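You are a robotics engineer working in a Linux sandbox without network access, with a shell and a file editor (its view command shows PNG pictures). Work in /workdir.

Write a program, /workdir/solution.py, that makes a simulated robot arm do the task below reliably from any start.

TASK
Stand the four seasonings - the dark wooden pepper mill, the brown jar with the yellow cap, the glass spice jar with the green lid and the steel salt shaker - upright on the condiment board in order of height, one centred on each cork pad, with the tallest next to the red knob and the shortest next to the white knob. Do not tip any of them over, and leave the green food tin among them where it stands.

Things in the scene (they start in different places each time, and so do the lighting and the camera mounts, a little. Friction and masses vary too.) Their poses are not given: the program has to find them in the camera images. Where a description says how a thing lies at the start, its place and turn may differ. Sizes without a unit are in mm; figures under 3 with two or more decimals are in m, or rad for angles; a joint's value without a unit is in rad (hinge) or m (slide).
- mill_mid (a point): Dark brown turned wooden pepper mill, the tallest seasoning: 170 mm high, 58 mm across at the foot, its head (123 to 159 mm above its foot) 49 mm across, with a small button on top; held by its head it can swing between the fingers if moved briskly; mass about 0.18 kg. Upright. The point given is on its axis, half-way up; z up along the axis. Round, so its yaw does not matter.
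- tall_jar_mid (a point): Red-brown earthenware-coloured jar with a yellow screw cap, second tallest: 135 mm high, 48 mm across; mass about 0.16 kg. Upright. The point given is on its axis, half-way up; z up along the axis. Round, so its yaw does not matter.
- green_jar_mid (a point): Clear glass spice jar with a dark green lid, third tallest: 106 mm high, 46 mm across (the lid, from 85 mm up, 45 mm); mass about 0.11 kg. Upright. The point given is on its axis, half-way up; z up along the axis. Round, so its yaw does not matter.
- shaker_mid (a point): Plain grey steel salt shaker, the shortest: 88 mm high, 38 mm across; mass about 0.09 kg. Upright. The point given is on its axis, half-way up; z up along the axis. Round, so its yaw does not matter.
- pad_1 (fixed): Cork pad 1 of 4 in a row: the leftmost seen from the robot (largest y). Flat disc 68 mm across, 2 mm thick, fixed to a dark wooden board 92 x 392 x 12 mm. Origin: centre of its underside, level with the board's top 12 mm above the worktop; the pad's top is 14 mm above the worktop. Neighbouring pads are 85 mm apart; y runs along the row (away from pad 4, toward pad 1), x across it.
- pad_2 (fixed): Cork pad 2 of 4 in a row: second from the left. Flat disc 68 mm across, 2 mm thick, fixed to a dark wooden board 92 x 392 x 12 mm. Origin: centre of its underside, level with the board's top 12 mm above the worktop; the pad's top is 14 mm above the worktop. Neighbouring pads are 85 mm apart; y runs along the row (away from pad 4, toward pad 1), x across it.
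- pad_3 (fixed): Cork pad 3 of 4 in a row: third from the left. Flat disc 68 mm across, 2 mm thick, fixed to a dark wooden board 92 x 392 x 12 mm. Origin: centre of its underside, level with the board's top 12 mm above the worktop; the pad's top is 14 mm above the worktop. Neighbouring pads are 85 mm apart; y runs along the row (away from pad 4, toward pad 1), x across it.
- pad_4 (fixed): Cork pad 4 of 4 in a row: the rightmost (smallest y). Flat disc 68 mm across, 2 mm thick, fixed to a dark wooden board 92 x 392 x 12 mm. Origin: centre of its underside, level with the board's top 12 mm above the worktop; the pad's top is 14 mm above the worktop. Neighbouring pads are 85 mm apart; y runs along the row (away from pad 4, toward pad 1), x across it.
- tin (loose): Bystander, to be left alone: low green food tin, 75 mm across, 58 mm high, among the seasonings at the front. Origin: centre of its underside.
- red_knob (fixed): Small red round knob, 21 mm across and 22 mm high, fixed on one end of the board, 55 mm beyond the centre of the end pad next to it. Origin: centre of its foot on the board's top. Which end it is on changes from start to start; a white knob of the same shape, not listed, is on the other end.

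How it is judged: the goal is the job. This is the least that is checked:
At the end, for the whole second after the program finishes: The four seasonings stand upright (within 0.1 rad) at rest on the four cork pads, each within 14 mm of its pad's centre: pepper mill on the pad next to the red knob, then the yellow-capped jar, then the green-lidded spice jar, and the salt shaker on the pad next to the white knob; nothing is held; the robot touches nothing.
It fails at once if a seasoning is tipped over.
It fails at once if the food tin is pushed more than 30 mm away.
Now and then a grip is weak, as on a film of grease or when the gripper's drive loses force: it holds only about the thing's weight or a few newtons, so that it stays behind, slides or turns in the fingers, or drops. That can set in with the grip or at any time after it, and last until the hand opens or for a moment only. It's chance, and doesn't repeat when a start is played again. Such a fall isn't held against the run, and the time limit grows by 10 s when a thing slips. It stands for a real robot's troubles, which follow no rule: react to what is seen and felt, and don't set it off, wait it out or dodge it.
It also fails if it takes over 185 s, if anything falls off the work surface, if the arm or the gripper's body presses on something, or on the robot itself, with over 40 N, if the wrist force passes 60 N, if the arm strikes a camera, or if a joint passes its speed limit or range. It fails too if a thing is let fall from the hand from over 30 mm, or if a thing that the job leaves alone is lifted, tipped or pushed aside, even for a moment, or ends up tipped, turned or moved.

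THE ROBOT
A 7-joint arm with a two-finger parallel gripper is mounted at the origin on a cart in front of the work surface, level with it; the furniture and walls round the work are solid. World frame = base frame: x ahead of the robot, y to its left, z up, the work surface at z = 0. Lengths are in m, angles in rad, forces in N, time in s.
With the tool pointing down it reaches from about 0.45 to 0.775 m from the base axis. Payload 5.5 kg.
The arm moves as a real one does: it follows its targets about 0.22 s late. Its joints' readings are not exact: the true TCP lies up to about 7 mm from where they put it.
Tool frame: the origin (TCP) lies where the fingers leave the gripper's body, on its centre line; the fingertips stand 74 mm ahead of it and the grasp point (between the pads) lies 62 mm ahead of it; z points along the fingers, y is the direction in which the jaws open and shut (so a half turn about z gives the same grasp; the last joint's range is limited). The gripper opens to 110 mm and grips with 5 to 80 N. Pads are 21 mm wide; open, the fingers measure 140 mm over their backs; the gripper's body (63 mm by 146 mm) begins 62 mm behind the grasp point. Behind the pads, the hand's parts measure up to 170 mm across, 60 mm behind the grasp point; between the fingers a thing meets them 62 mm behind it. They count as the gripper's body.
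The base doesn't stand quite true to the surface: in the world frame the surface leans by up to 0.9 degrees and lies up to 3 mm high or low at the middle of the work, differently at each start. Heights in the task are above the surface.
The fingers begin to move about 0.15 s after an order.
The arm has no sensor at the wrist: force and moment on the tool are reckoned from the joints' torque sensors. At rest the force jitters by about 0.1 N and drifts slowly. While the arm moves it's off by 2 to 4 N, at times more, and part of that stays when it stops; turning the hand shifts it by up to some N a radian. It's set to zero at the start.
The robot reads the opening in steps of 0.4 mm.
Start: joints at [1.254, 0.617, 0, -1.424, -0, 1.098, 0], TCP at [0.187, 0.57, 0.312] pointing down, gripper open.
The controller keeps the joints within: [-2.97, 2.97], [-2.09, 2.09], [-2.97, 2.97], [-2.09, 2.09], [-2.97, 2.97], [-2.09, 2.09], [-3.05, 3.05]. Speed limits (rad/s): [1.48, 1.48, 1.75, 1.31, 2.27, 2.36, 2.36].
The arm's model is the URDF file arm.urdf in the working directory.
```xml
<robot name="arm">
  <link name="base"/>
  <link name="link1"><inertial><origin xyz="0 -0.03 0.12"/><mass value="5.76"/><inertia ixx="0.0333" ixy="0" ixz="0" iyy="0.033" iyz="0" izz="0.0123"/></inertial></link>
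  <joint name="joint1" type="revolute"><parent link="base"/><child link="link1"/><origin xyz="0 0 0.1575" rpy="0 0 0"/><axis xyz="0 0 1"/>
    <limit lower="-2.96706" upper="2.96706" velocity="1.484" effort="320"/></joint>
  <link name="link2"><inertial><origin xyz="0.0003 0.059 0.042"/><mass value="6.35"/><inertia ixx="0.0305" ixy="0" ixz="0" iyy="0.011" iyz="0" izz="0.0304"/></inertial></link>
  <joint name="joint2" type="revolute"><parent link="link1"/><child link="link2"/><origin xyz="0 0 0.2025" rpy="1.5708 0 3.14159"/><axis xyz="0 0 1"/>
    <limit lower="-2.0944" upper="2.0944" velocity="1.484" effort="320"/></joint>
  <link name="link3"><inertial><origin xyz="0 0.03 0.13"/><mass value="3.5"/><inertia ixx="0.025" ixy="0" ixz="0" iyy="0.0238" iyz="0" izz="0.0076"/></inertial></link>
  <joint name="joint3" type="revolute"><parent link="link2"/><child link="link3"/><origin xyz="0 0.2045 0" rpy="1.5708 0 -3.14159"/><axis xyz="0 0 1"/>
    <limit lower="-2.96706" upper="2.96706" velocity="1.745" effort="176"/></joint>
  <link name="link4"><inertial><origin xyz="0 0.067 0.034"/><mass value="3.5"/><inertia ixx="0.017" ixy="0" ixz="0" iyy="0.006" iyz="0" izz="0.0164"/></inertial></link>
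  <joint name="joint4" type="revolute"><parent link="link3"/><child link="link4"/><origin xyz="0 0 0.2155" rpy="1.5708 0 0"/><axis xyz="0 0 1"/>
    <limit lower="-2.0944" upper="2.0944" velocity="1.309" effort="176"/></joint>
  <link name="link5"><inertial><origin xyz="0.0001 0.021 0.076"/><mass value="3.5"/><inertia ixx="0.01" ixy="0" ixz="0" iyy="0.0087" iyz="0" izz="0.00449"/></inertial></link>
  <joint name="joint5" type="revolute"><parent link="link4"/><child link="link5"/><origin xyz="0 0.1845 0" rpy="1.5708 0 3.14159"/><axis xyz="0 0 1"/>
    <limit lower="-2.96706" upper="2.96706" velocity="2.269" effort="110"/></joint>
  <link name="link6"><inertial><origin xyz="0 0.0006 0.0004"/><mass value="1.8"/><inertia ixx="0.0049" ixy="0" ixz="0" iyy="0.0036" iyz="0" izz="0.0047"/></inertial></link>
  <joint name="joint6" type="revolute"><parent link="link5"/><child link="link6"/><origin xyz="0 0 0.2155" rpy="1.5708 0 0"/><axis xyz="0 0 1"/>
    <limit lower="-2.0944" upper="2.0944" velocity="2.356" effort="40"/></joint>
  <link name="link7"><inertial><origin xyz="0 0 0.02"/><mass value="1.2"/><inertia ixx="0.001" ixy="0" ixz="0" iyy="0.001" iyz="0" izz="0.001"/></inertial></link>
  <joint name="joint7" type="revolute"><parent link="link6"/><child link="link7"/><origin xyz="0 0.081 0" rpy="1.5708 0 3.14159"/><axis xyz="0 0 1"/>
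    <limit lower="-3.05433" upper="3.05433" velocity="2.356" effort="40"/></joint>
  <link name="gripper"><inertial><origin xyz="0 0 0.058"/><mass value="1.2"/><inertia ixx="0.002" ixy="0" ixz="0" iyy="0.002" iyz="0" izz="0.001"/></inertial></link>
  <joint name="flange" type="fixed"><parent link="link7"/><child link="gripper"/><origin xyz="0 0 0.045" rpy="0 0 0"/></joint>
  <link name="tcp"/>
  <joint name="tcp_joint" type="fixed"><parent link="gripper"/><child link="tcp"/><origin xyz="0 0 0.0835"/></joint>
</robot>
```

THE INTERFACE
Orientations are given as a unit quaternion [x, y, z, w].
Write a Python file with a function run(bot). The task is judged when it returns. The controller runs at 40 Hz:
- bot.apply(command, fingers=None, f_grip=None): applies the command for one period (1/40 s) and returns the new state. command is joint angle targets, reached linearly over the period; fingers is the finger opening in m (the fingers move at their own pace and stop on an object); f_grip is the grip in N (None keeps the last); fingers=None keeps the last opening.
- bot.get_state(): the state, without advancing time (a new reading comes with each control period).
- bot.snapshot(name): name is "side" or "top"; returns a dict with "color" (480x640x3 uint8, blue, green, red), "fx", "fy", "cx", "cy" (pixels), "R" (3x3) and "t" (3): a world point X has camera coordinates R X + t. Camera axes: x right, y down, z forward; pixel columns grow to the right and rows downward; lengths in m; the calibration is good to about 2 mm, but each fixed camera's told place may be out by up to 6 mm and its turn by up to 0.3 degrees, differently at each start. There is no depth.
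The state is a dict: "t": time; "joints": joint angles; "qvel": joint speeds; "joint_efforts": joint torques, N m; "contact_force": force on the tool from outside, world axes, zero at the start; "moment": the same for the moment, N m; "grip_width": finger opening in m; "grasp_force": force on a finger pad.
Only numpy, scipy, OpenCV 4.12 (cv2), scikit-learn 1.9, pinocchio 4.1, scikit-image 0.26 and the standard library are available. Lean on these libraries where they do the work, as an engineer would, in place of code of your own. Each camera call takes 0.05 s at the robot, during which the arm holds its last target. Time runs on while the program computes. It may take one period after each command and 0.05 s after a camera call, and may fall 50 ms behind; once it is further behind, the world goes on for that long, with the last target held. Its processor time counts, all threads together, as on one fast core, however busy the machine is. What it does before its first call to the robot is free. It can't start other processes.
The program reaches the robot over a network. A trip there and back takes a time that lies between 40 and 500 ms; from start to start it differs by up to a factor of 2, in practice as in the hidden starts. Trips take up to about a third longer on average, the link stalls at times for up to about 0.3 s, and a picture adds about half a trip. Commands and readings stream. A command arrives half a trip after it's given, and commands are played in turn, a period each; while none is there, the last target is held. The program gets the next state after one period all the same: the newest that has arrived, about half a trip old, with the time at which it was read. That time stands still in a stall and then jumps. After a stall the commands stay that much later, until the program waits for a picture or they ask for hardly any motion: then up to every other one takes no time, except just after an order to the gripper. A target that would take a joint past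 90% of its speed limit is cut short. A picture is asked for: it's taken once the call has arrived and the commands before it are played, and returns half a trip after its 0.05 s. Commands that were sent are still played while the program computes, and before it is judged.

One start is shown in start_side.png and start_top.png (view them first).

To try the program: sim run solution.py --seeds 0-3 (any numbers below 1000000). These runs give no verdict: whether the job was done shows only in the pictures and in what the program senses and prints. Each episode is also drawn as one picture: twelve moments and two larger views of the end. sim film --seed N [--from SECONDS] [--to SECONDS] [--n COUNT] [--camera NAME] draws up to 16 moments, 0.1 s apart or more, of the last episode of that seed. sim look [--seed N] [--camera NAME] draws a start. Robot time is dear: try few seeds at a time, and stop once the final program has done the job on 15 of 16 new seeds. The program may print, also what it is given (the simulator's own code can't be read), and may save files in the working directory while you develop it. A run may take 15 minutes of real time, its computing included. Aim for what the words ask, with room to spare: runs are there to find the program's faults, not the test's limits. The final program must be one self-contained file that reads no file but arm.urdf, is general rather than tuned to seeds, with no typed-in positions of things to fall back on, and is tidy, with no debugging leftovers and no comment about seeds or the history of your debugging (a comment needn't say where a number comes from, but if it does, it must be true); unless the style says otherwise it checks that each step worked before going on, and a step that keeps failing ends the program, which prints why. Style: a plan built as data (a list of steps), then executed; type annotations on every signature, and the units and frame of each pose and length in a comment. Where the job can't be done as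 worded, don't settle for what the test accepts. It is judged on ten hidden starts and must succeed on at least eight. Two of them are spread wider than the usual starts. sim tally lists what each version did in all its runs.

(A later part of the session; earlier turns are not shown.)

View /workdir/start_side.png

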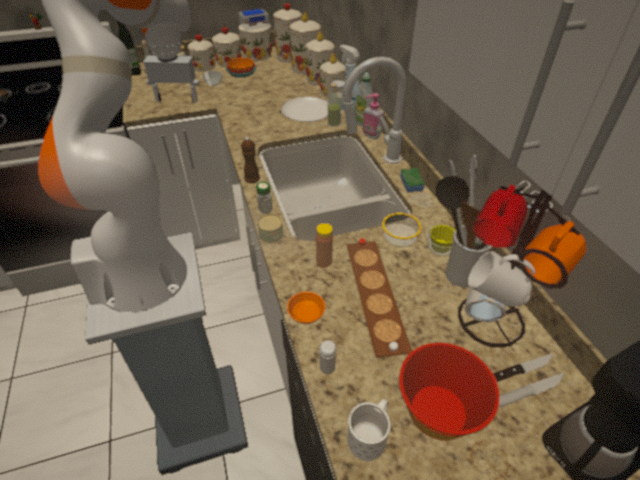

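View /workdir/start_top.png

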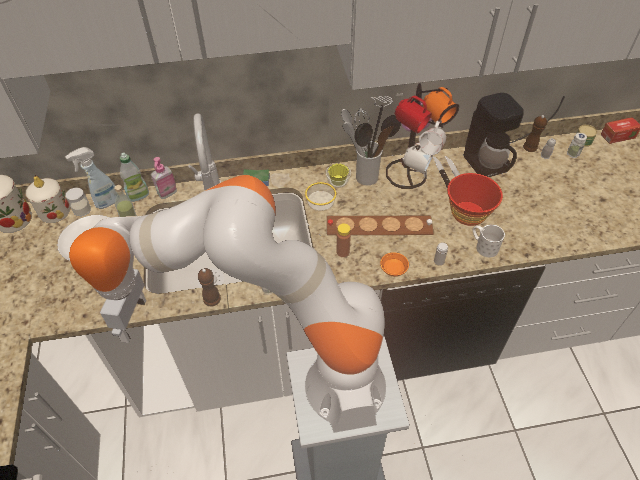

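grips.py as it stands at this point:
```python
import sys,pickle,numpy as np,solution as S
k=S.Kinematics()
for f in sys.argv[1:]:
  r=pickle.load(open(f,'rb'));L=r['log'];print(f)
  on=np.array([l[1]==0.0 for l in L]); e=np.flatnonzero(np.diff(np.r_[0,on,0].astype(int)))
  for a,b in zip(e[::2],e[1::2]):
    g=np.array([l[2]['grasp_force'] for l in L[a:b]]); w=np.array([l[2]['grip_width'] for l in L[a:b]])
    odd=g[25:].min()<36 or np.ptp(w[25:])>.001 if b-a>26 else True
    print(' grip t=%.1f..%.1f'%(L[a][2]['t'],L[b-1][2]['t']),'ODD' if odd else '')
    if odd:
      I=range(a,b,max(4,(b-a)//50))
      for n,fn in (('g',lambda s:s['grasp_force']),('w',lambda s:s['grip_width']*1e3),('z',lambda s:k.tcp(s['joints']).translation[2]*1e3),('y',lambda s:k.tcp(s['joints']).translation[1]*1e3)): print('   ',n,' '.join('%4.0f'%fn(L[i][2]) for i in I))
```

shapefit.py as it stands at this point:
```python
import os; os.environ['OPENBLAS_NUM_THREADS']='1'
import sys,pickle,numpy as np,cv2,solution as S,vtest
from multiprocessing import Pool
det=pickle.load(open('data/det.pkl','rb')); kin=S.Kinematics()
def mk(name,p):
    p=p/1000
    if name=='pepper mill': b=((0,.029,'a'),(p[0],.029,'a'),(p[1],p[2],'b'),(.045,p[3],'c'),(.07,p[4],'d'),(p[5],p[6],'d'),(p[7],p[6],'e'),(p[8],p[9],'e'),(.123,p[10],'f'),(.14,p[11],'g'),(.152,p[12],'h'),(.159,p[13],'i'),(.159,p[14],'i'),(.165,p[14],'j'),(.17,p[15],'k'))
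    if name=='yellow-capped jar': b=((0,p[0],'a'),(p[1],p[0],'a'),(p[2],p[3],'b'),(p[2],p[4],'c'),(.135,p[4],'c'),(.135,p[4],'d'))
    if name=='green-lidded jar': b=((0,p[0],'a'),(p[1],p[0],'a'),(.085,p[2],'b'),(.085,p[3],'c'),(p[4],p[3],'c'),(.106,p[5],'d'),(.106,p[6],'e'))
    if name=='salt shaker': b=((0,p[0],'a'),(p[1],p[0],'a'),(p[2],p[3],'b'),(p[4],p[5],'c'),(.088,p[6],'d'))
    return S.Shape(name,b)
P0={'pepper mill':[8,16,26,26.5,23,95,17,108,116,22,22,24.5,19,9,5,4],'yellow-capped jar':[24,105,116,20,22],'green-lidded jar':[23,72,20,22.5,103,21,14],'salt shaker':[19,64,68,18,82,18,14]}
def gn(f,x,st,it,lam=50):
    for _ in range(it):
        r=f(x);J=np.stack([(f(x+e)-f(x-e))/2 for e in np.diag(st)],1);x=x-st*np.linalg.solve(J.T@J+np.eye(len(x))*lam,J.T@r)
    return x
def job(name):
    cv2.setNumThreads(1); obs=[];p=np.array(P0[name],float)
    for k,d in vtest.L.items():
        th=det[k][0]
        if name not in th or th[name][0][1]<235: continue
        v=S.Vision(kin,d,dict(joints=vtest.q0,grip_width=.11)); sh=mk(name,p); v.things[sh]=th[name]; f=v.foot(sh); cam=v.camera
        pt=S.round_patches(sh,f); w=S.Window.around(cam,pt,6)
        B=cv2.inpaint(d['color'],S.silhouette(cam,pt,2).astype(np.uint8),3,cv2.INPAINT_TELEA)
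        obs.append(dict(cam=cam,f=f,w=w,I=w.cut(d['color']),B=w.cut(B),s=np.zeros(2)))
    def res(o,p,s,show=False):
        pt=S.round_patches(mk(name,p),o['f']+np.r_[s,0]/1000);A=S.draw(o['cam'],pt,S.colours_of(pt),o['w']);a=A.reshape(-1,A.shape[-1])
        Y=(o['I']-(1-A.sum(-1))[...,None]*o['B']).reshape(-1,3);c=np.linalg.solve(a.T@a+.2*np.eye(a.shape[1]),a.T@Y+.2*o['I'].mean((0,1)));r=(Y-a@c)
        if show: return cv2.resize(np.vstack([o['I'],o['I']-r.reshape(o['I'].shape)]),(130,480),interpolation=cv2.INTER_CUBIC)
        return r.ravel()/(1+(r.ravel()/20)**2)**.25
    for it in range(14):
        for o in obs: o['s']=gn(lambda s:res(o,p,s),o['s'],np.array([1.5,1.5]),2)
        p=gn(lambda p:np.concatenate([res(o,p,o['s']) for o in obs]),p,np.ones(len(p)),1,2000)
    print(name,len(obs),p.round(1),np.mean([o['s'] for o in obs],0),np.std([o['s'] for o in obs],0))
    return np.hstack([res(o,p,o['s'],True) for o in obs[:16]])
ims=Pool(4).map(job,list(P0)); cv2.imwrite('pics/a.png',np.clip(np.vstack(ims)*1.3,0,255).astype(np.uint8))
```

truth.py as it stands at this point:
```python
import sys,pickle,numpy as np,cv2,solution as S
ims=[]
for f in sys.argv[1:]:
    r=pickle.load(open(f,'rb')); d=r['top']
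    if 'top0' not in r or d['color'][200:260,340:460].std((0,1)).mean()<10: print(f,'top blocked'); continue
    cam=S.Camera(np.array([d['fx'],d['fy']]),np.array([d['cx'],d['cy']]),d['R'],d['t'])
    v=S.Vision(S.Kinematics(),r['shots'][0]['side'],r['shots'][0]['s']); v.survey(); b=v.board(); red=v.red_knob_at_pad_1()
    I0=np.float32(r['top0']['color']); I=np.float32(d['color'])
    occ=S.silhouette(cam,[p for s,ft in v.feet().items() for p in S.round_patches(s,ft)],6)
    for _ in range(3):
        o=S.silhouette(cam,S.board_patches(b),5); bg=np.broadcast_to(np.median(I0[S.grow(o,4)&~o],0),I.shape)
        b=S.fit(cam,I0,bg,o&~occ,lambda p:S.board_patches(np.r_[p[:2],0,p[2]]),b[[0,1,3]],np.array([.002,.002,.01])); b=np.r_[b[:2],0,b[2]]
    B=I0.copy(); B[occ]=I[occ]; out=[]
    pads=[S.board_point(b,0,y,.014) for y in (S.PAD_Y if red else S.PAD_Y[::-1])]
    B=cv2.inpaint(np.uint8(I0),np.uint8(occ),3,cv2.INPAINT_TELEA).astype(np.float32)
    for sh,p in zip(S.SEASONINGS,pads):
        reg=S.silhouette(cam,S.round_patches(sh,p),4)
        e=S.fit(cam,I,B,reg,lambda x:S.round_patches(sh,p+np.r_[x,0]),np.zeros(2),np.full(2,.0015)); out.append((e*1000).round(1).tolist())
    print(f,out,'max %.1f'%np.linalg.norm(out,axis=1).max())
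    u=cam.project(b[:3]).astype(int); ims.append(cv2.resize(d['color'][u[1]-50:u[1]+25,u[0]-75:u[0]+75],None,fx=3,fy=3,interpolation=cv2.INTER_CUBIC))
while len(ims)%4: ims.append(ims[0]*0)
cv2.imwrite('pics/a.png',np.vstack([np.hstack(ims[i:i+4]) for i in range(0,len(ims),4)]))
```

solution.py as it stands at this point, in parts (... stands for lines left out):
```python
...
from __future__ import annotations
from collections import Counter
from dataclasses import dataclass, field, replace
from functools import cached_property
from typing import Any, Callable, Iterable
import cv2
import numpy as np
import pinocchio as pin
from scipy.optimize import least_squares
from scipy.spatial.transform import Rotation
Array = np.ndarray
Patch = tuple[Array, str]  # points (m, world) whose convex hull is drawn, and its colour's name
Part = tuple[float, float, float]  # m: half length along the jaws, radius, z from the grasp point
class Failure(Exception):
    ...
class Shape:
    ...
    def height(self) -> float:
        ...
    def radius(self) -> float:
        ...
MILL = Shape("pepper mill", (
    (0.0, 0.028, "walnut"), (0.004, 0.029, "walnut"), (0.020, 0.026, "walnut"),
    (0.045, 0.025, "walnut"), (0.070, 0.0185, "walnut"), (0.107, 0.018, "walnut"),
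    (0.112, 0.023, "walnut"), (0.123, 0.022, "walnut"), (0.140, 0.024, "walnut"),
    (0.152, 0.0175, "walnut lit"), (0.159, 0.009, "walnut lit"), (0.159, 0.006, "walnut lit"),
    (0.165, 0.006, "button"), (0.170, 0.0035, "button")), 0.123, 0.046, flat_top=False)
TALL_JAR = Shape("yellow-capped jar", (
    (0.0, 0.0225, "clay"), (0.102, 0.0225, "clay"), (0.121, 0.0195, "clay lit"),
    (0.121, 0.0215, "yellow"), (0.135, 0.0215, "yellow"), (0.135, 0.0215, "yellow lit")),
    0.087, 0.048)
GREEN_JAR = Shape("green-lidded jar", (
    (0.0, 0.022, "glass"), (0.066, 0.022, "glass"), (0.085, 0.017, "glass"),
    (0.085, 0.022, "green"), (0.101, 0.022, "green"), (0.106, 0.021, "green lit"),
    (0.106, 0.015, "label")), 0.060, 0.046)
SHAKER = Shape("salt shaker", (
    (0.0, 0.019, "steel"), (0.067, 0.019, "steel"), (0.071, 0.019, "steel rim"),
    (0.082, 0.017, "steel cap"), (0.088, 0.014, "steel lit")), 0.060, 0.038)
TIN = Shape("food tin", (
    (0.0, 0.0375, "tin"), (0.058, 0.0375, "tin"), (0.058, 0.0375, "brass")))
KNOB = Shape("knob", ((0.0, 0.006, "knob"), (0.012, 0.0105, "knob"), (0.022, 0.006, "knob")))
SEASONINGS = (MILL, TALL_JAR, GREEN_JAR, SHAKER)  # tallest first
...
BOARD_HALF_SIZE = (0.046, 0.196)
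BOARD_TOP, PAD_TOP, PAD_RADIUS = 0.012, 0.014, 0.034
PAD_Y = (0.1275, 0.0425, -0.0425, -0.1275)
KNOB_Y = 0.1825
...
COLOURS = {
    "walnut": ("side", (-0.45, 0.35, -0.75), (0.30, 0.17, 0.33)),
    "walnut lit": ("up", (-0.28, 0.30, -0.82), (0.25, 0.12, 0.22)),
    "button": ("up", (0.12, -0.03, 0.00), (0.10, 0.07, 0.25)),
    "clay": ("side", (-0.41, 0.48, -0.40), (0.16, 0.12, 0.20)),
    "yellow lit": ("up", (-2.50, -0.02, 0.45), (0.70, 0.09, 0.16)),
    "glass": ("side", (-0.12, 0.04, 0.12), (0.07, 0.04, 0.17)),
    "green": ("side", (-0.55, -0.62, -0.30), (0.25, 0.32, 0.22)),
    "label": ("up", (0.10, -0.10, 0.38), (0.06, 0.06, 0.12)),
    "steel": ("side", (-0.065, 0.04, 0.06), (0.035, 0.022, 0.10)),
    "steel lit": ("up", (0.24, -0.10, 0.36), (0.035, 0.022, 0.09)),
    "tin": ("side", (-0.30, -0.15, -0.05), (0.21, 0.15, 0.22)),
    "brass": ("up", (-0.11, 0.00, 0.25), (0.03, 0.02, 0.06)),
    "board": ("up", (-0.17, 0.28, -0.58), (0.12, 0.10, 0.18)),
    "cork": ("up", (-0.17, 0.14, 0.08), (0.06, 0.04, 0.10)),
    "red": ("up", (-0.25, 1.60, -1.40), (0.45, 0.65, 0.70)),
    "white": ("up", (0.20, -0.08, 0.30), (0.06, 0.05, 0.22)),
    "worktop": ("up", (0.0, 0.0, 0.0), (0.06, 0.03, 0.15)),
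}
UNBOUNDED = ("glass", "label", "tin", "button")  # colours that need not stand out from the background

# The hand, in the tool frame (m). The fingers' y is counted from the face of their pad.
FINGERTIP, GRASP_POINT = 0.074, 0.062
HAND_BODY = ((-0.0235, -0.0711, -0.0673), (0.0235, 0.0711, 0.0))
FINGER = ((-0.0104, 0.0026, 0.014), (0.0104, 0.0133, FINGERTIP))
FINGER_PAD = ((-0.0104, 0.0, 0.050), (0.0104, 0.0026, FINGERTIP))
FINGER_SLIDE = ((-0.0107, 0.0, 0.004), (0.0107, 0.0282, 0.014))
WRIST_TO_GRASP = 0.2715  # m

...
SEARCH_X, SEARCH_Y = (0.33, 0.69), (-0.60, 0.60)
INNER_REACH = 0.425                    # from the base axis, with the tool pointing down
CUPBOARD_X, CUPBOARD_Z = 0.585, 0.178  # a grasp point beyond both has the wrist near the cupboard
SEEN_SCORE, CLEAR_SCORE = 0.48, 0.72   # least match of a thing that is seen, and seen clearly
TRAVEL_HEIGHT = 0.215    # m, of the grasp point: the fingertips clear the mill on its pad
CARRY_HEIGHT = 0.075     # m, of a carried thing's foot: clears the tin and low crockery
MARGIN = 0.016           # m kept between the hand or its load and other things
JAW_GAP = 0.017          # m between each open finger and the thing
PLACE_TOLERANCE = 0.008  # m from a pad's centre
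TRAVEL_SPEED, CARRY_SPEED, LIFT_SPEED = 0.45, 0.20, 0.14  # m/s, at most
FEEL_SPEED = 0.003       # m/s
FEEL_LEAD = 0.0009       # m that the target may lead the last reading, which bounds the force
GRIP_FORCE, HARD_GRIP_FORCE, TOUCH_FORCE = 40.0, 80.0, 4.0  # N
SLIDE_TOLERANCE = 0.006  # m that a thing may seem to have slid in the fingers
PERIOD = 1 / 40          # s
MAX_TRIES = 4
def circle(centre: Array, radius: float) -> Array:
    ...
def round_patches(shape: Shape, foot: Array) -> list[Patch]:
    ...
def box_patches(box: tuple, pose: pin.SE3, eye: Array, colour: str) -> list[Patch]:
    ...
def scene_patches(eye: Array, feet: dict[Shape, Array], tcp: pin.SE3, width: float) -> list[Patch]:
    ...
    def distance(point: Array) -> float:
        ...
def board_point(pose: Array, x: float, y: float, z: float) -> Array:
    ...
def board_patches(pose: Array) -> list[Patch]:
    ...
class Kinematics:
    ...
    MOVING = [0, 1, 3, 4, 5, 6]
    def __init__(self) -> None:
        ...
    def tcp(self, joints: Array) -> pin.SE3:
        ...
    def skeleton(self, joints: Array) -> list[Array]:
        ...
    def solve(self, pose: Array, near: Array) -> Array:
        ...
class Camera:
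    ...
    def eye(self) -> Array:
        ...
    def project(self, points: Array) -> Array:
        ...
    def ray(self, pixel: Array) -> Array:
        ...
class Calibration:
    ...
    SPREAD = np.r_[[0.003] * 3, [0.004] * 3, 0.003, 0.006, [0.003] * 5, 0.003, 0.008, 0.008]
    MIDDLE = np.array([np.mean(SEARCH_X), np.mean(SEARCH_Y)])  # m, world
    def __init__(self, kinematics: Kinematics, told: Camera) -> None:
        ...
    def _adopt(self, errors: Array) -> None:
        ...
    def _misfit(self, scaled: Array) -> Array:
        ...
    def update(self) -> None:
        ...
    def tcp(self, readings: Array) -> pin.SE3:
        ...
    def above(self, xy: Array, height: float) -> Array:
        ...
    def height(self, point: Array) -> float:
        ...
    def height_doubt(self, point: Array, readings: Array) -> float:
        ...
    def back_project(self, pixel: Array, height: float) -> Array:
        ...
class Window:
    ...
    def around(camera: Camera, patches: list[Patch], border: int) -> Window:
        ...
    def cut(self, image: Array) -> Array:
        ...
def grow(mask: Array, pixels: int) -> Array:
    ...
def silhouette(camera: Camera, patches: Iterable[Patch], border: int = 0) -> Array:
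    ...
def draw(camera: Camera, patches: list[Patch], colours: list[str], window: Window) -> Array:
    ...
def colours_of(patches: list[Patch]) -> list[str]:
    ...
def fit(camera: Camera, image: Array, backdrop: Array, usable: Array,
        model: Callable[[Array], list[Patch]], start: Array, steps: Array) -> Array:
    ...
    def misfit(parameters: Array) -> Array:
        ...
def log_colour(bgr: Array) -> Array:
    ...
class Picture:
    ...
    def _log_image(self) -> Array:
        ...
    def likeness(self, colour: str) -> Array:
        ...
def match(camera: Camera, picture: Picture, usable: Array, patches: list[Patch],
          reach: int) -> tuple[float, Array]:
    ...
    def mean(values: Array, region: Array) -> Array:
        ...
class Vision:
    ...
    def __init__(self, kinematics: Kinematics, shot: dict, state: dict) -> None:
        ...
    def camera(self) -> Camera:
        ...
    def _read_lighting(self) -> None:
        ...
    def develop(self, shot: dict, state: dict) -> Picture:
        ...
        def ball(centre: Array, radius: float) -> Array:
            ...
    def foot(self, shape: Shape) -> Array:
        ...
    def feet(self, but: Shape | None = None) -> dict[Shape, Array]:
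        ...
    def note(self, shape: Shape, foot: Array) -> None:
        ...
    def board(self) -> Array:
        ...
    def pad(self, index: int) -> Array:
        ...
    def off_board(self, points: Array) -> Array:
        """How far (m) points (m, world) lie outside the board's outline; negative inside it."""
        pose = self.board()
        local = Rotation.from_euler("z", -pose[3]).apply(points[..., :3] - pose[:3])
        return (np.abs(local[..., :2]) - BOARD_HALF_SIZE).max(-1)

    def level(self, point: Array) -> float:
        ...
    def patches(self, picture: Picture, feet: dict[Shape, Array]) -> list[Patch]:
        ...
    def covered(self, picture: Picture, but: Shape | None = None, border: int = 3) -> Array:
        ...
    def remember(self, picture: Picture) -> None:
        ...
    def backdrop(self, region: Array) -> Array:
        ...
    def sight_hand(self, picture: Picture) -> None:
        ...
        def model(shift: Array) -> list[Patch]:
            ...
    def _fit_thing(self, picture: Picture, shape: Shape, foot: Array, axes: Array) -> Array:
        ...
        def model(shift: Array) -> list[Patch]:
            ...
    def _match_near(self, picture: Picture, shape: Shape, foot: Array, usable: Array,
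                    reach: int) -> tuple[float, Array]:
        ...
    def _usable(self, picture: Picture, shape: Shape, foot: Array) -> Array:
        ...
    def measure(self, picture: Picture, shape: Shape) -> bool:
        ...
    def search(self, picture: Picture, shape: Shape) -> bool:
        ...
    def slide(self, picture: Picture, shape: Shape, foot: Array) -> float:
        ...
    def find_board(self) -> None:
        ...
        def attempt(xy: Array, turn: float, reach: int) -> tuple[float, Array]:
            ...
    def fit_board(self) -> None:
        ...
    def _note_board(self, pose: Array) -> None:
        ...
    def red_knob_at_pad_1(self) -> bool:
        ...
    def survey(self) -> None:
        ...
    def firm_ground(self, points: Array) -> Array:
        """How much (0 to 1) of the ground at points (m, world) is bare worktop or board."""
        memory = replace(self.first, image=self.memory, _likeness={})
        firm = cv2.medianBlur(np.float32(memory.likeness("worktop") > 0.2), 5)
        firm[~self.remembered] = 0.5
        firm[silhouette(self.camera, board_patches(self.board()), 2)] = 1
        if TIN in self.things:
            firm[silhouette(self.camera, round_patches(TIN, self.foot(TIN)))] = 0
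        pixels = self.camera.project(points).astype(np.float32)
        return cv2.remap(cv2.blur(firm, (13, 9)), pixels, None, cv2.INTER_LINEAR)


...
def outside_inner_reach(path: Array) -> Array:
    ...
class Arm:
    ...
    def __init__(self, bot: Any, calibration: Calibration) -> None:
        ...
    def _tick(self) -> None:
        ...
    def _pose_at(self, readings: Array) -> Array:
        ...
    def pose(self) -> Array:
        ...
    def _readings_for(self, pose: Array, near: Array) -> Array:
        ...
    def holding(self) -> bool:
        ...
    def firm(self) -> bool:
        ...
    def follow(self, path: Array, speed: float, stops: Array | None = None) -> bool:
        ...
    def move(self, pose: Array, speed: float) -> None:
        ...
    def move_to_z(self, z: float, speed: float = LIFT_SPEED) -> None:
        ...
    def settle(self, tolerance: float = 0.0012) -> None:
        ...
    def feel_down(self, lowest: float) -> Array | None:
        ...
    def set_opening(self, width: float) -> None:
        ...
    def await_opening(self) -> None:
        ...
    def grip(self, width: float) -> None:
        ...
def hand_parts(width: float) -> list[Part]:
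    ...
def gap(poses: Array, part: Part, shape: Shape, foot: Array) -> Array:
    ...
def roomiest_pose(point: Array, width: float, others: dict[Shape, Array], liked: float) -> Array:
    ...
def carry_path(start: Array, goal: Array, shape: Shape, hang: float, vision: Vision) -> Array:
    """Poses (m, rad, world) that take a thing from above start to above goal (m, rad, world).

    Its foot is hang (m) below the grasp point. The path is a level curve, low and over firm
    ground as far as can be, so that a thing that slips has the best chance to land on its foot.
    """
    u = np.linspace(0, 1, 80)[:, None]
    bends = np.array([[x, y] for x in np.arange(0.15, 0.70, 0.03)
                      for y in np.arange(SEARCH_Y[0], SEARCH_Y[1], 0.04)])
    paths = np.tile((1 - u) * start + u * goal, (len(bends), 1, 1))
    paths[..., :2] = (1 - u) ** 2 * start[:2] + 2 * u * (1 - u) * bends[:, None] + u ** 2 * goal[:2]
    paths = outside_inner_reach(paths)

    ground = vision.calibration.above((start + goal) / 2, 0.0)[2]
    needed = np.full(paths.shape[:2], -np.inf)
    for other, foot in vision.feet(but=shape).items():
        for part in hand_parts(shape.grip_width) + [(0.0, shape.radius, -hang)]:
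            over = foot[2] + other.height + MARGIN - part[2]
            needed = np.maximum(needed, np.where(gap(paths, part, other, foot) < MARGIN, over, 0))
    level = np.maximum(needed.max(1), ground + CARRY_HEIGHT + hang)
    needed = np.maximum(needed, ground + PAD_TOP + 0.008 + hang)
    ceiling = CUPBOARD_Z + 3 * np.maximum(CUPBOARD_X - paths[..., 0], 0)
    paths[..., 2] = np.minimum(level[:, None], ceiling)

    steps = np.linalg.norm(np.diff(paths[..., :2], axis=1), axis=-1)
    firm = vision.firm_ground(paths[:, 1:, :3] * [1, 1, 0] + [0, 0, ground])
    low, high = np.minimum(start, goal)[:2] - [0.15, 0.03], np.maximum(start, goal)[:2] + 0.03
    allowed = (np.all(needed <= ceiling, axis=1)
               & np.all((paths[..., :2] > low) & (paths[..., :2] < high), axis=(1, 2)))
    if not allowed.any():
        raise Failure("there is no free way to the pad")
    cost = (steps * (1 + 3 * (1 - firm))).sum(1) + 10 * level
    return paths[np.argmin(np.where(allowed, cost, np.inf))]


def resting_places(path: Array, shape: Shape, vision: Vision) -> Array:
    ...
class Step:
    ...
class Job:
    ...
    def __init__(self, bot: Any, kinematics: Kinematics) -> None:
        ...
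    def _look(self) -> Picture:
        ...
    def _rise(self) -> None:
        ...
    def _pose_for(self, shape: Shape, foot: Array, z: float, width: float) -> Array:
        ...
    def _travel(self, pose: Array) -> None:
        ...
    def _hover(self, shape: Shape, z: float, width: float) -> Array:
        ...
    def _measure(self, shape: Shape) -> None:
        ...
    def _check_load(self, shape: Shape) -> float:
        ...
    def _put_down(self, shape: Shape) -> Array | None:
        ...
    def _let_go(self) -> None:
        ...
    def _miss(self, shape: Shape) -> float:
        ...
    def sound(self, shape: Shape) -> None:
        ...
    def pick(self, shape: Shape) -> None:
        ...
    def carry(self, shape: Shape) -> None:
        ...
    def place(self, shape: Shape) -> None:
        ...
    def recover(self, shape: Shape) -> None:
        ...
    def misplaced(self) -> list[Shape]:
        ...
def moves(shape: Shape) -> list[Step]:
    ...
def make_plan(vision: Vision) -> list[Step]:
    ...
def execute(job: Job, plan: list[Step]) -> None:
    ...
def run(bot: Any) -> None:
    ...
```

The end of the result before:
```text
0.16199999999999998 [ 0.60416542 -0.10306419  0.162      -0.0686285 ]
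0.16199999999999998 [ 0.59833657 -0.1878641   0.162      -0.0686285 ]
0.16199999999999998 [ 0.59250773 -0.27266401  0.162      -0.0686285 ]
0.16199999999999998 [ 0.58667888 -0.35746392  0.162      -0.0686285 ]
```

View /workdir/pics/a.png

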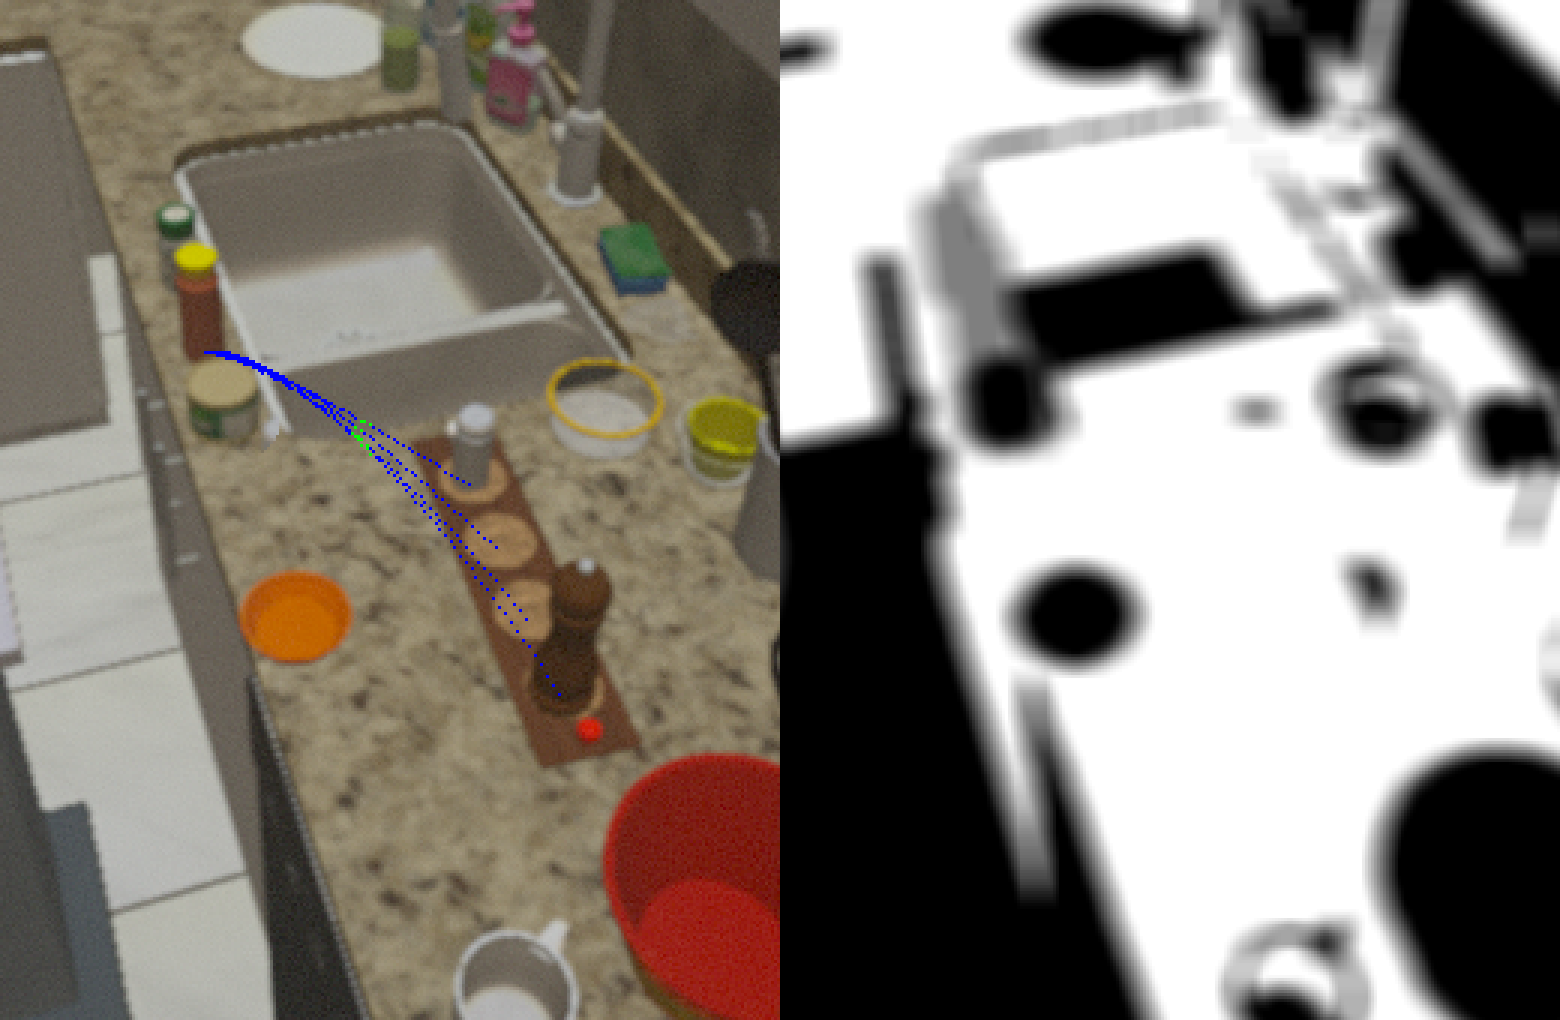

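```bash
cd /workdir; python - <<'E'
s=open('solution.py').read()
a=s.index('        memory = replace(self.first, image=self.memory');b=s.index('        firm[~self.remembered] = 0.5')
s=s[:a]+'''        colour = log_colour(cv2.GaussianBlur(self.memory, (0, 0), 1.2)) - self.references["up"]
        alike = np.all(np.abs(colour) < WORKTOP_SPREAD, axis=-1)
        brightness = np.ascontiguousarray(colour[..., 2])
        speckle = np.abs(brightness - cv2.medianBlur(np.uint8(np.clip(
            128 + 100 * brightness, 0, 255)), 11) / 100 + 1.28) > WORKTOP_SPECKLE
        firm = np.float32(cv2.blur(np.float32(alike), (5, 5)) > 0.6)
        firm *= cv2.blur(np.float32(speckle & alike), (15, 11)) > 0.25
'''+s[b:]
s=s.replace('''    "worktop": ("up", (0.0, 0.0, 0.0), (0.06, 0.03, 0.15)),
''','').replace('''stand out from the background
''','''stand out from the background
WORKTOP_SPREAD = (0.10, 0.05, 0.45)  # how far the worktop's colour strays from its median
WORKTOP_SPECKLE = 0.03               # least change of log(green) in a speck; the sink has none
''')
open('solution.py','w').write(s)
E
cat > firm.py <<'E'
import os; os.environ['OPENBLAS_NUM_THREADS']='1'
import pickle,numpy as np,cv2,solution as S,vtest
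from multiprocessing import Pool
def one(k):
    v=S.Vision(S.Kinematics(),vtest.L[k],dict(joints=vtest.q0,grip_width=.11));v.survey()
    x,y=np.meshgrid(np.arange(.28,.7,.003),np.arange(.5,-.55,-.003));P=np.dstack([x,y,0*x])
    f=v.firm_ground(P);im=cv2.remap(vtest.L[k]['color'],v.camera.project(P).astype(np.float32),None,1).copy()
    im[...,0]=np.where(f>.8,0,im[...,0]); im[...,1]=np.where(f>.8,np.minimum(255,im[...,1]*1.5),im[...,1]); return im
ims=Pool(4).map(one,list(vtest.L)); cv2.imwrite('pics/a.png',np.vstack([np.hstack(ims[i:i+14]) for i in range(0,56,14)]))
E
python firm.py
```

View /workdir/pics/a.png

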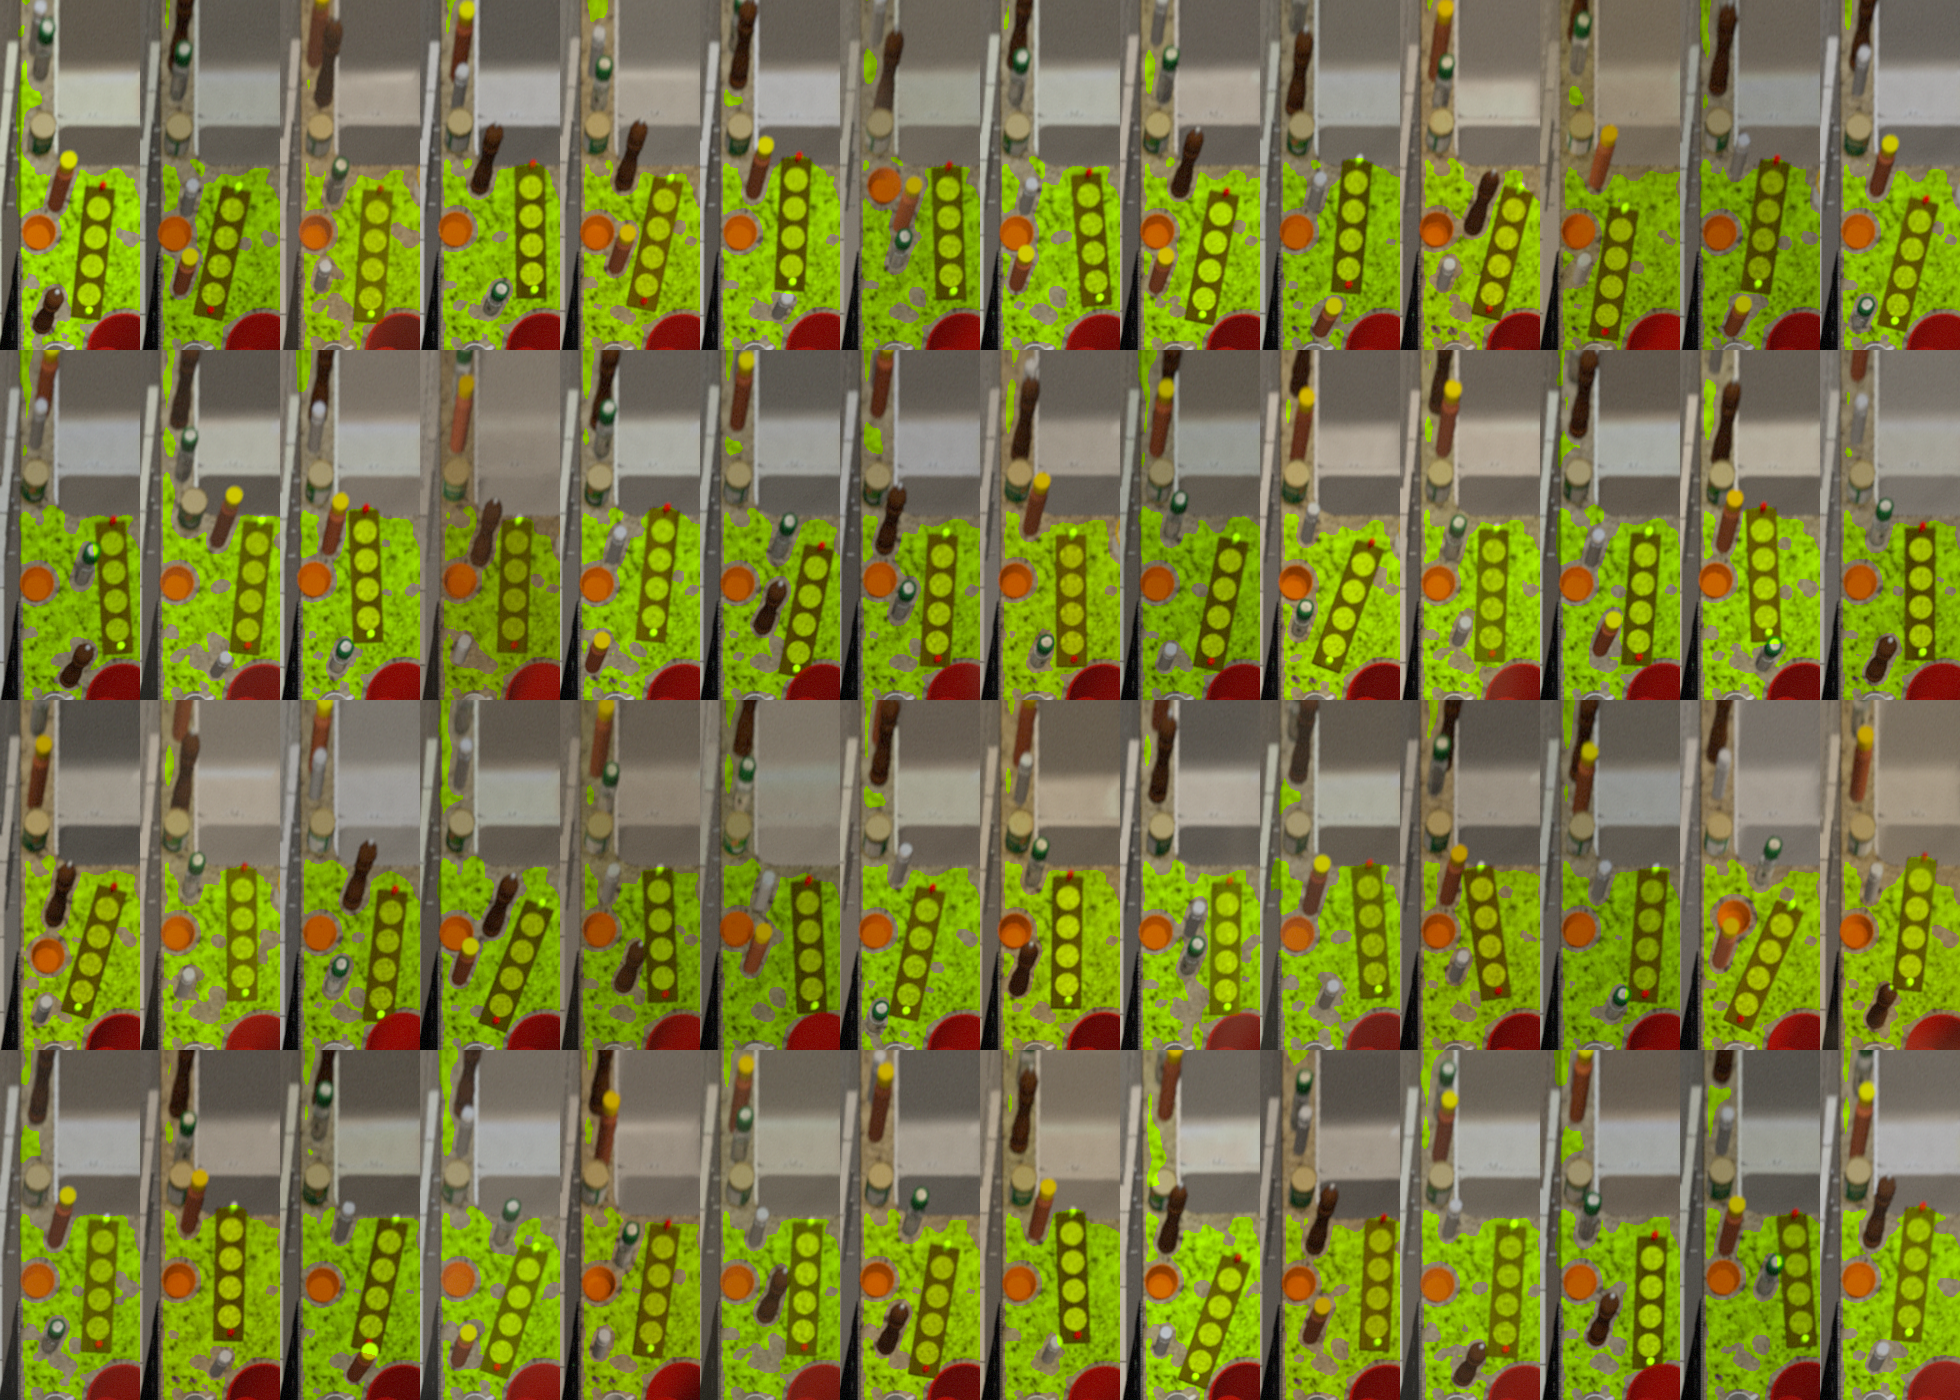

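```bash
cd /workdir; python - <<'E'
s=open('solution.py').read()
a=s.index('        colour = log_colour(cv2.GaussianBlur(self.memory');b=s.index('        firm = np.float32(cv2.blur(np.float32(alike)')
s=s[:a]+'''        smooth = cv2.GaussianBlur(self.memory, (0, 0), 1.2)
        alike = np.all(np.abs(log_colour(smooth) - self.references["up"]) < WORKTOP_SPREAD, axis=-1)
        green = smooth[..., 1]
        speckle = np.abs(green - cv2.medianBlur(np.uint8(green), 11)) > WORKTOP_SPECKLE * green
'''+s[b:]
s=s.replace("WORKTOP_SPECKLE = 0.03               # least change of log(green) in a speck; the sink has none","WORKTOP_SPECKLE = 0.033              # least relative contrast of its specks; the sink has none")
s=s.replace('''    low, high = np.minimum(start, goal)[:2]''','''    firm *= np.abs(vision.off_board(paths[:, 1:])) > shape.radius
    low, high = np.minimum(start, goal)[:2]''')
s=s.replace('''        local = Rotation.from_euler("z", -pose[3]).apply(points[..., :3] - pose[:3])
''','''        local = (points[..., :3] - pose[:3]) @ Rotation.from_euler("z", pose[3]).as_matrix()
''')
open('solution.py','w').write(s)
E
python firm.py; cp pics/a.png pics/b.png
time sim run dev.py --seeds 5-10 > log2.txt; grep -v "measure\|+.* \(pick\|carry\|place\|sound\)\|misfit" log2.txt; python truth.py $(grep -o 'data/r.*pkl' log2.txt); python grips.py $(grep -o 'data/r.*pkl' log2.txt) | grep -A4 "ODD\|data"
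```

```text
seed 5: ran (112.57 s, 6.35 s of it while the program computed)
  peaks (forces smoothed over 0.04 s; joint_speed as a share of its limit): {'wrist_N': 14.46, 'joint_speed': 0.6}
  printed:
      7.4 +4.2 feel_down above lowest 0.0249
     16.0 +5.3 feel_down above lowest 0.0072
     26.2 +1.1 grip 0.0472 40.0N
     28.8 +0.1 slide 0.0011
     32.6 +0.1 slide 0.0009
     33.3 +4.1 feel_down above lowest 0.0099
    pepper mill: 1.4 mm from its pad's centre
     44.0 +1.2 grip 0.0454 39.9N
     46.4 +0.1 slide -0.0013
     50.3 +0.1 slide -0.0019
     51.2 +2.7 feel_down above lowest 0.0091
    green-lidded jar: 2.4 mm from its pad's centre
     61.6 +1.2 grip 0.0472 40.0N
     64.0 +0.1 slide -0.0002
     69.4 +0.1 slide -0.0008
     70.3 +2.9 feel_down above lowest 0.0072
    yellow-capped jar: 4.2 mm from its pad's centre
     84.0 +2.4 feel_down above lowest 0.0060
     90.6 +1.2 grip 0.0372 40.0N
     93.3 +0.1 slide 0.0009
     99.8 +0.1 slide -0.0019
    100.8 +2.9 feel_down above lowest 0.0079
    salt shaker: 3.2 mm from its pad's centre
    Done: the four seasonings are seen standing on their pads.
    data/r469635.pkl
seed 6: ran (104.05 s, 5.92 s of it while the program computed)
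  peaks (forces smoothed over 0.04 s; joint_speed as a share of its limit): {'wrist_N': 20.19, 'joint_speed': 0.6}
  printed:
      7.2 +3.2 feel_down above lowest 0.0250
     14.9 +4.4 feel_down above lowest 0.0103
     23.6 +3.6 feel_down above lowest 0.0062
     31.2 +1.2 grip 0.0450 40.0N
     33.6 +0.1 slide 0.0001
     36.4 +0.0 slide -0.0000
     37.3 +3.6 feel_down above lowest 0.0078
    green-lidded jar: 0.3 mm from its pad's centre
     47.9 +1.4 grip 0.0472 40.0N
     50.8 +0.1 slide -0.0006
     54.3 +0.1 slide 0.0001
     55.3 +3.1 feel_down above lowest 0.0069
    yellow-capped jar: 1.3 mm from its pad's centre
     65.5 +1.2 grip 0.0372 40.0N
     68.1 +0.1 slide 0.0006
     73.6 +0.1 slide -0.0024
     74.5 +2.8 feel_down above lowest 0.0080
    salt shaker: 3.9 mm from its pad's centre
     84.8 +1.1 grip 0.0472 39.3N
     87.2 +0.1 slide 0.0009
     92.7 +0.1 slide -0.0013
     93.4 +3.1 feel_down above lowest 0.0071
    pepper mill: 1.9 mm from its pad's centre
    Done: the four seasonings are seen standing on their pads.
    data/r478715.pkl
seed 7: ran (105.44 s, 6.42 s of it while the program computed)
  peaks (forces smoothed over 0.04 s; joint_speed as a share of its limit): {'wrist_N': 15.55, 'joint_speed': 0.6}
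  printed:
      7.5 +4.2 feel_down above lowest 0.0278
     15.7 +3.4 feel_down above lowest 0.0063
     24.4 +5.6 feel_down above lowest 0.0133
     34.1 +1.2 grip 0.0372 40.0N
     36.5 +0.1 slide 0.0019
     40.0 +0.1 slide 0.0020
     41.0 +3.3 feel_down above lowest 0.0090
    salt shaker: 0.4 mm from its pad's centre
     50.8 +1.2 grip 0.0469 39.7N
     53.3 +0.1 slide 0.0041
     56.3 +0.1 slide 0.0029
     57.2 +3.1 feel_down above lowest 0.0080
    pepper mill: 2.2 mm from its pad's centre
     66.8 +1.2 grip 0.0476 40.0N
     69.2 +0.1 slide -0.0014
     73.4 +0.1 slide -0.0010
     74.4 +3.0 feel_down above lowest 0.0066
    yellow-capped jar: 3.8 mm from its pad's centre
     84.6 +1.2 grip 0.0446 40.0N
     87.1 +0.1 slide -0.0007
     92.8 +0.1 slide -0.0026
     93.8 +3.3 feel_down above lowest 0.0059
    green-lidded jar: 2.0 mm from its pad's centre
    Done: the four seasonings are seen standing on their pads.
    data/r478894.pkl
seed 8: ran (103.14 s, 5.97 s of it while the program computed)
  peaks (forces smoothed over 0.04 s; joint_speed as a share of its limit): {'wrist_N': 21.41, 'joint_speed': 0.6}
  printed:
      7.0 +5.1 feel_down above lowest 0.0192
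     16.7 +4.5 feel_down above lowest 0.0098
     25.7 +2.8 feel_down above lowest 0.0106
     32.0 +1.2 grip 0.0472 40.0N
     34.4 +0.1 slide -0.0000
     38.1 +0.1 slide 0.0019
     39.1 +3.7 feel_down above lowest 0.0070
    yellow-capped jar: 2.5 mm from its pad's centre
     49.8 +1.3 grip 0.0454 40.0N
     52.5 +0.2 slide -0.0007
     55.5 +0.1 slide -0.0009
     56.4 +3.2 feel_down above lowest 0.0069
    green-lidded jar: 1.2 mm from its pad's centre
     66.8 +1.2 grip 0.0372 40.0N
     69.3 +0.1 slide 0.0011
     72.9 +0.1 slide -0.0006
     73.8 +3.1 feel_down above lowest 0.0070
    salt shaker: 0.7 mm from its pad's centre
     83.5 +1.2 grip 0.0469 39.7N
     85.9 +0.1 slide 0.0000
     91.4 +0.1 slide -0.0021
     92.1 +3.0 feel_down above lowest 0.0072
    pepper mill: 2.6 mm from its pad's centre
    Done: the four seasonings are seen standing on their pads.
    data/r497068.pkl
seed 9: ran (117.84 s, 6.67 s of it while the program computed)
  peaks (forces smoothed over 0.04 s; joint_speed as a share of its limit): {'wrist_N': 22.16, 'joint_speed': 0.6}
  printed:
      7.1 +7.0 feel_down above lowest 0.0225
     18.1 +2.9 feel_down above lowest 0.0061
     26.8 +1.1 grip 0.0476 39.9N
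     29.1 +0.1 slide 0.0019
     31.9 +0.1 slide 0.0011
     32.6 +5.7 feel_down above lowest 0.0131
    pepper mill: 2.0 mm from its pad's centre
     44.4 +1.4 feel_down above lowest 0.0077
     49.9 +1.2 grip 0.0376 40.0N
     52.3 +0.1 slide 0.0000
     55.2 +0.1 slide 0.0005
     56.2 +3.0 feel_down above lowest 0.0080
    salt shaker: 1.5 mm from its pad's centre
     66.2 +1.2 grip 0.0454 40.0N
     68.7 +0.1 slide -0.0018
     73.9 +0.1 slide -0.0020
     74.8 +2.1 feel_down above lowest 0.0092
    green-lidded jar: 5.6 mm from its pad's centre
     84.3 +1.2 grip 0.0472 39.8N
     86.7 +0.1 slide 0.0000
    at 93 s, carry yellow-capped jar: the yellow-capped jar is not seen in the hand
     93.9 +2.6 feel_down above lowest 0.0093
    100.8 +1.2 grip 0.0472 40.0N
    103.2 +0.1 slide -0.0006
    104.7 +0.1 slide 0.0037
    106.0 +0.1 slide 0.0017
    107.0 +2.8 feel_down above lowest 0.0093
    yellow-capped jar: 0.9 mm from its pad's centre
    Done: the four seasonings are seen standing on their pads.
    data/r489081.pkl
seed 10: ran (102.94 s, 6.31 s of it while the program computed)
  peaks (forces smoothed over 0.04 s; joint_speed as a share of its limit): {'wrist_N': 19.73, 'joint_speed': 0.6}
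  printed:
      7.6 +3.8 feel_down above lowest 0.0255
     15.9 +4.6 feel_down above lowest 0.0121
     24.7 +1.1 grip 0.0472 39.9N
     27.2 +0.1 slide 0.0013
     30.4 +0.1 slide -0.0000
     31.3 +3.6 feel_down above lowest 0.0085
    pepper mill: 1.1 mm from its pad's centre
     41.3 +1.2 grip 0.0476 40.0N
     43.7 +0.2 slide -0.0021
     47.3 +0.2 slide -0.0035
     48.3 +3.4 feel_down above lowest 0.0069
    yellow-capped jar: 3.6 mm from its pad's centre
     58.3 +2.0 feel_down above lowest 0.0059
     64.5 +1.2 grip 0.0376 40.0N
     66.9 +0.1 slide 0.0004
     71.2 +0.1 slide -0.0007
     72.1 +3.3 feel_down above lowest 0.0073
    salt shaker: 2.0 mm from its pad's centre
     82.7 +1.3 grip 0.0443 40.0N
     85.3 +0.1 slide -0.0016
     90.6 +0.1 slide -0.0020
     91.5 +3.0 feel_down above lowest 0.0065
    green-lidded jar: 1.4 mm from its pad's centre
    Done: the four seasonings are seen standing on their pads.
    data/r472963.pkl
seed 5 drawn, picture: /workdir/pics/film_20_5.png
seed 6 drawn, picture: /workdir/pics/film_20_6.png
seed 7 drawn, picture: /workdir/pics/film_20_7.png
seed 8 drawn, picture: /workdir/pics/film_20_8.png
seed 9 drawn, picture: /workdir/pics/film_20_9.png
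seed 10 drawn, picture: /workdir/pics/film_20_10.png
6 run
data/r469635.pkl top blocked
data/r478715.pkl top blocked
data/r478894.pkl [[1.3, -3.2], [-0.8, 5.0], [-1.5, 1.7], [-0.7, -1.2]] max 5.1
data/r497068.pkl [[0.9, -0.4], [-1.3, -2.5], [-0.9, 0.6], [-0.4, -0.7]] max 2.8
data/r489081.pkl top blocked
data/r472963.pkl top blocked
data/r469635.pkl
 grip t=27.1..37.5 
 grip t=44.8..53.9 
 grip t=62.5..73.2 
 grip t=91.5..103.6 
data/r478715.pkl
 grip t=32.0..40.9 
 grip t=48.8..58.5 
 grip t=66.3..77.3 
 grip t=85.7..96.5 
data/r478894.pkl
 grip t=35.0..44.2 
 grip t=51.7..60.3 
 grip t=67.6..77.5 
 grip t=85.5..97.1 
data/r497068.pkl
 grip t=32.9..42.8 
 grip t=50.7..59.6 
 grip t=67.6..76.9 
 grip t=84.4..95.2 
data/r489081.pkl
 grip t=27.6..38.3 
 grip t=50.8..59.1 
 grip t=67.1..76.9 
 grip t=85.2..96.5 
 grip t=101.7..109.8 ODD
    g    0    7   40   40   40   40   40   40   40   40   40   40   80   80   80   80   80   80   80   80   80   80   80   80   80   80   80   80   80   80   80   80   80   80   80   80   80   80   80   80   80   80   80   80   80   80   80   80   80   80   80   80   80   80   80
    w   53   48   47   47   47   47   47   47   47   47   47   47   47   47   47   47   47   47   47   47   47   47   47   47   47   47   47   47   47   47   47   47   47   47   47   47   47   47   47   47   47   47   47   47   47   47   47   47   47   47   47   47   47   47   47
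    z  166  166  166  166  166  168  173  180  180  189  190  191  192  195  202  210  219  224  226  227  227  227  227  227  227  227  227  227  225  219  210  198  187  179  176  174  174  173  173  173  172  172  172  171  171  171  170  170  170  169  169  169  169  168  168
    y -254 -254 -254 -254 -254 -254 -254 -254 -254 -254 -254 -254 -254 -254 -254 -254 -254 -254 -254 -254 -254 -252 -253 -257 -260 -262 -262 -262 -262 -262 -262 -262 -262 -262 -262 -262 -262 -262 -262 -262 -262 -262 -262 -262 -262 -262 -262 -262 -262 -262 -262 -262 -262 -262 -262
data/r472963.pkl
 grip t=25.6..35.0 
 grip t=42.1..51.7 
 grip t=65.3..75.5 
 grip t=83.6..94.6 

real	3m17.711s
user	0m0.022s
sys	0m0.011s
```

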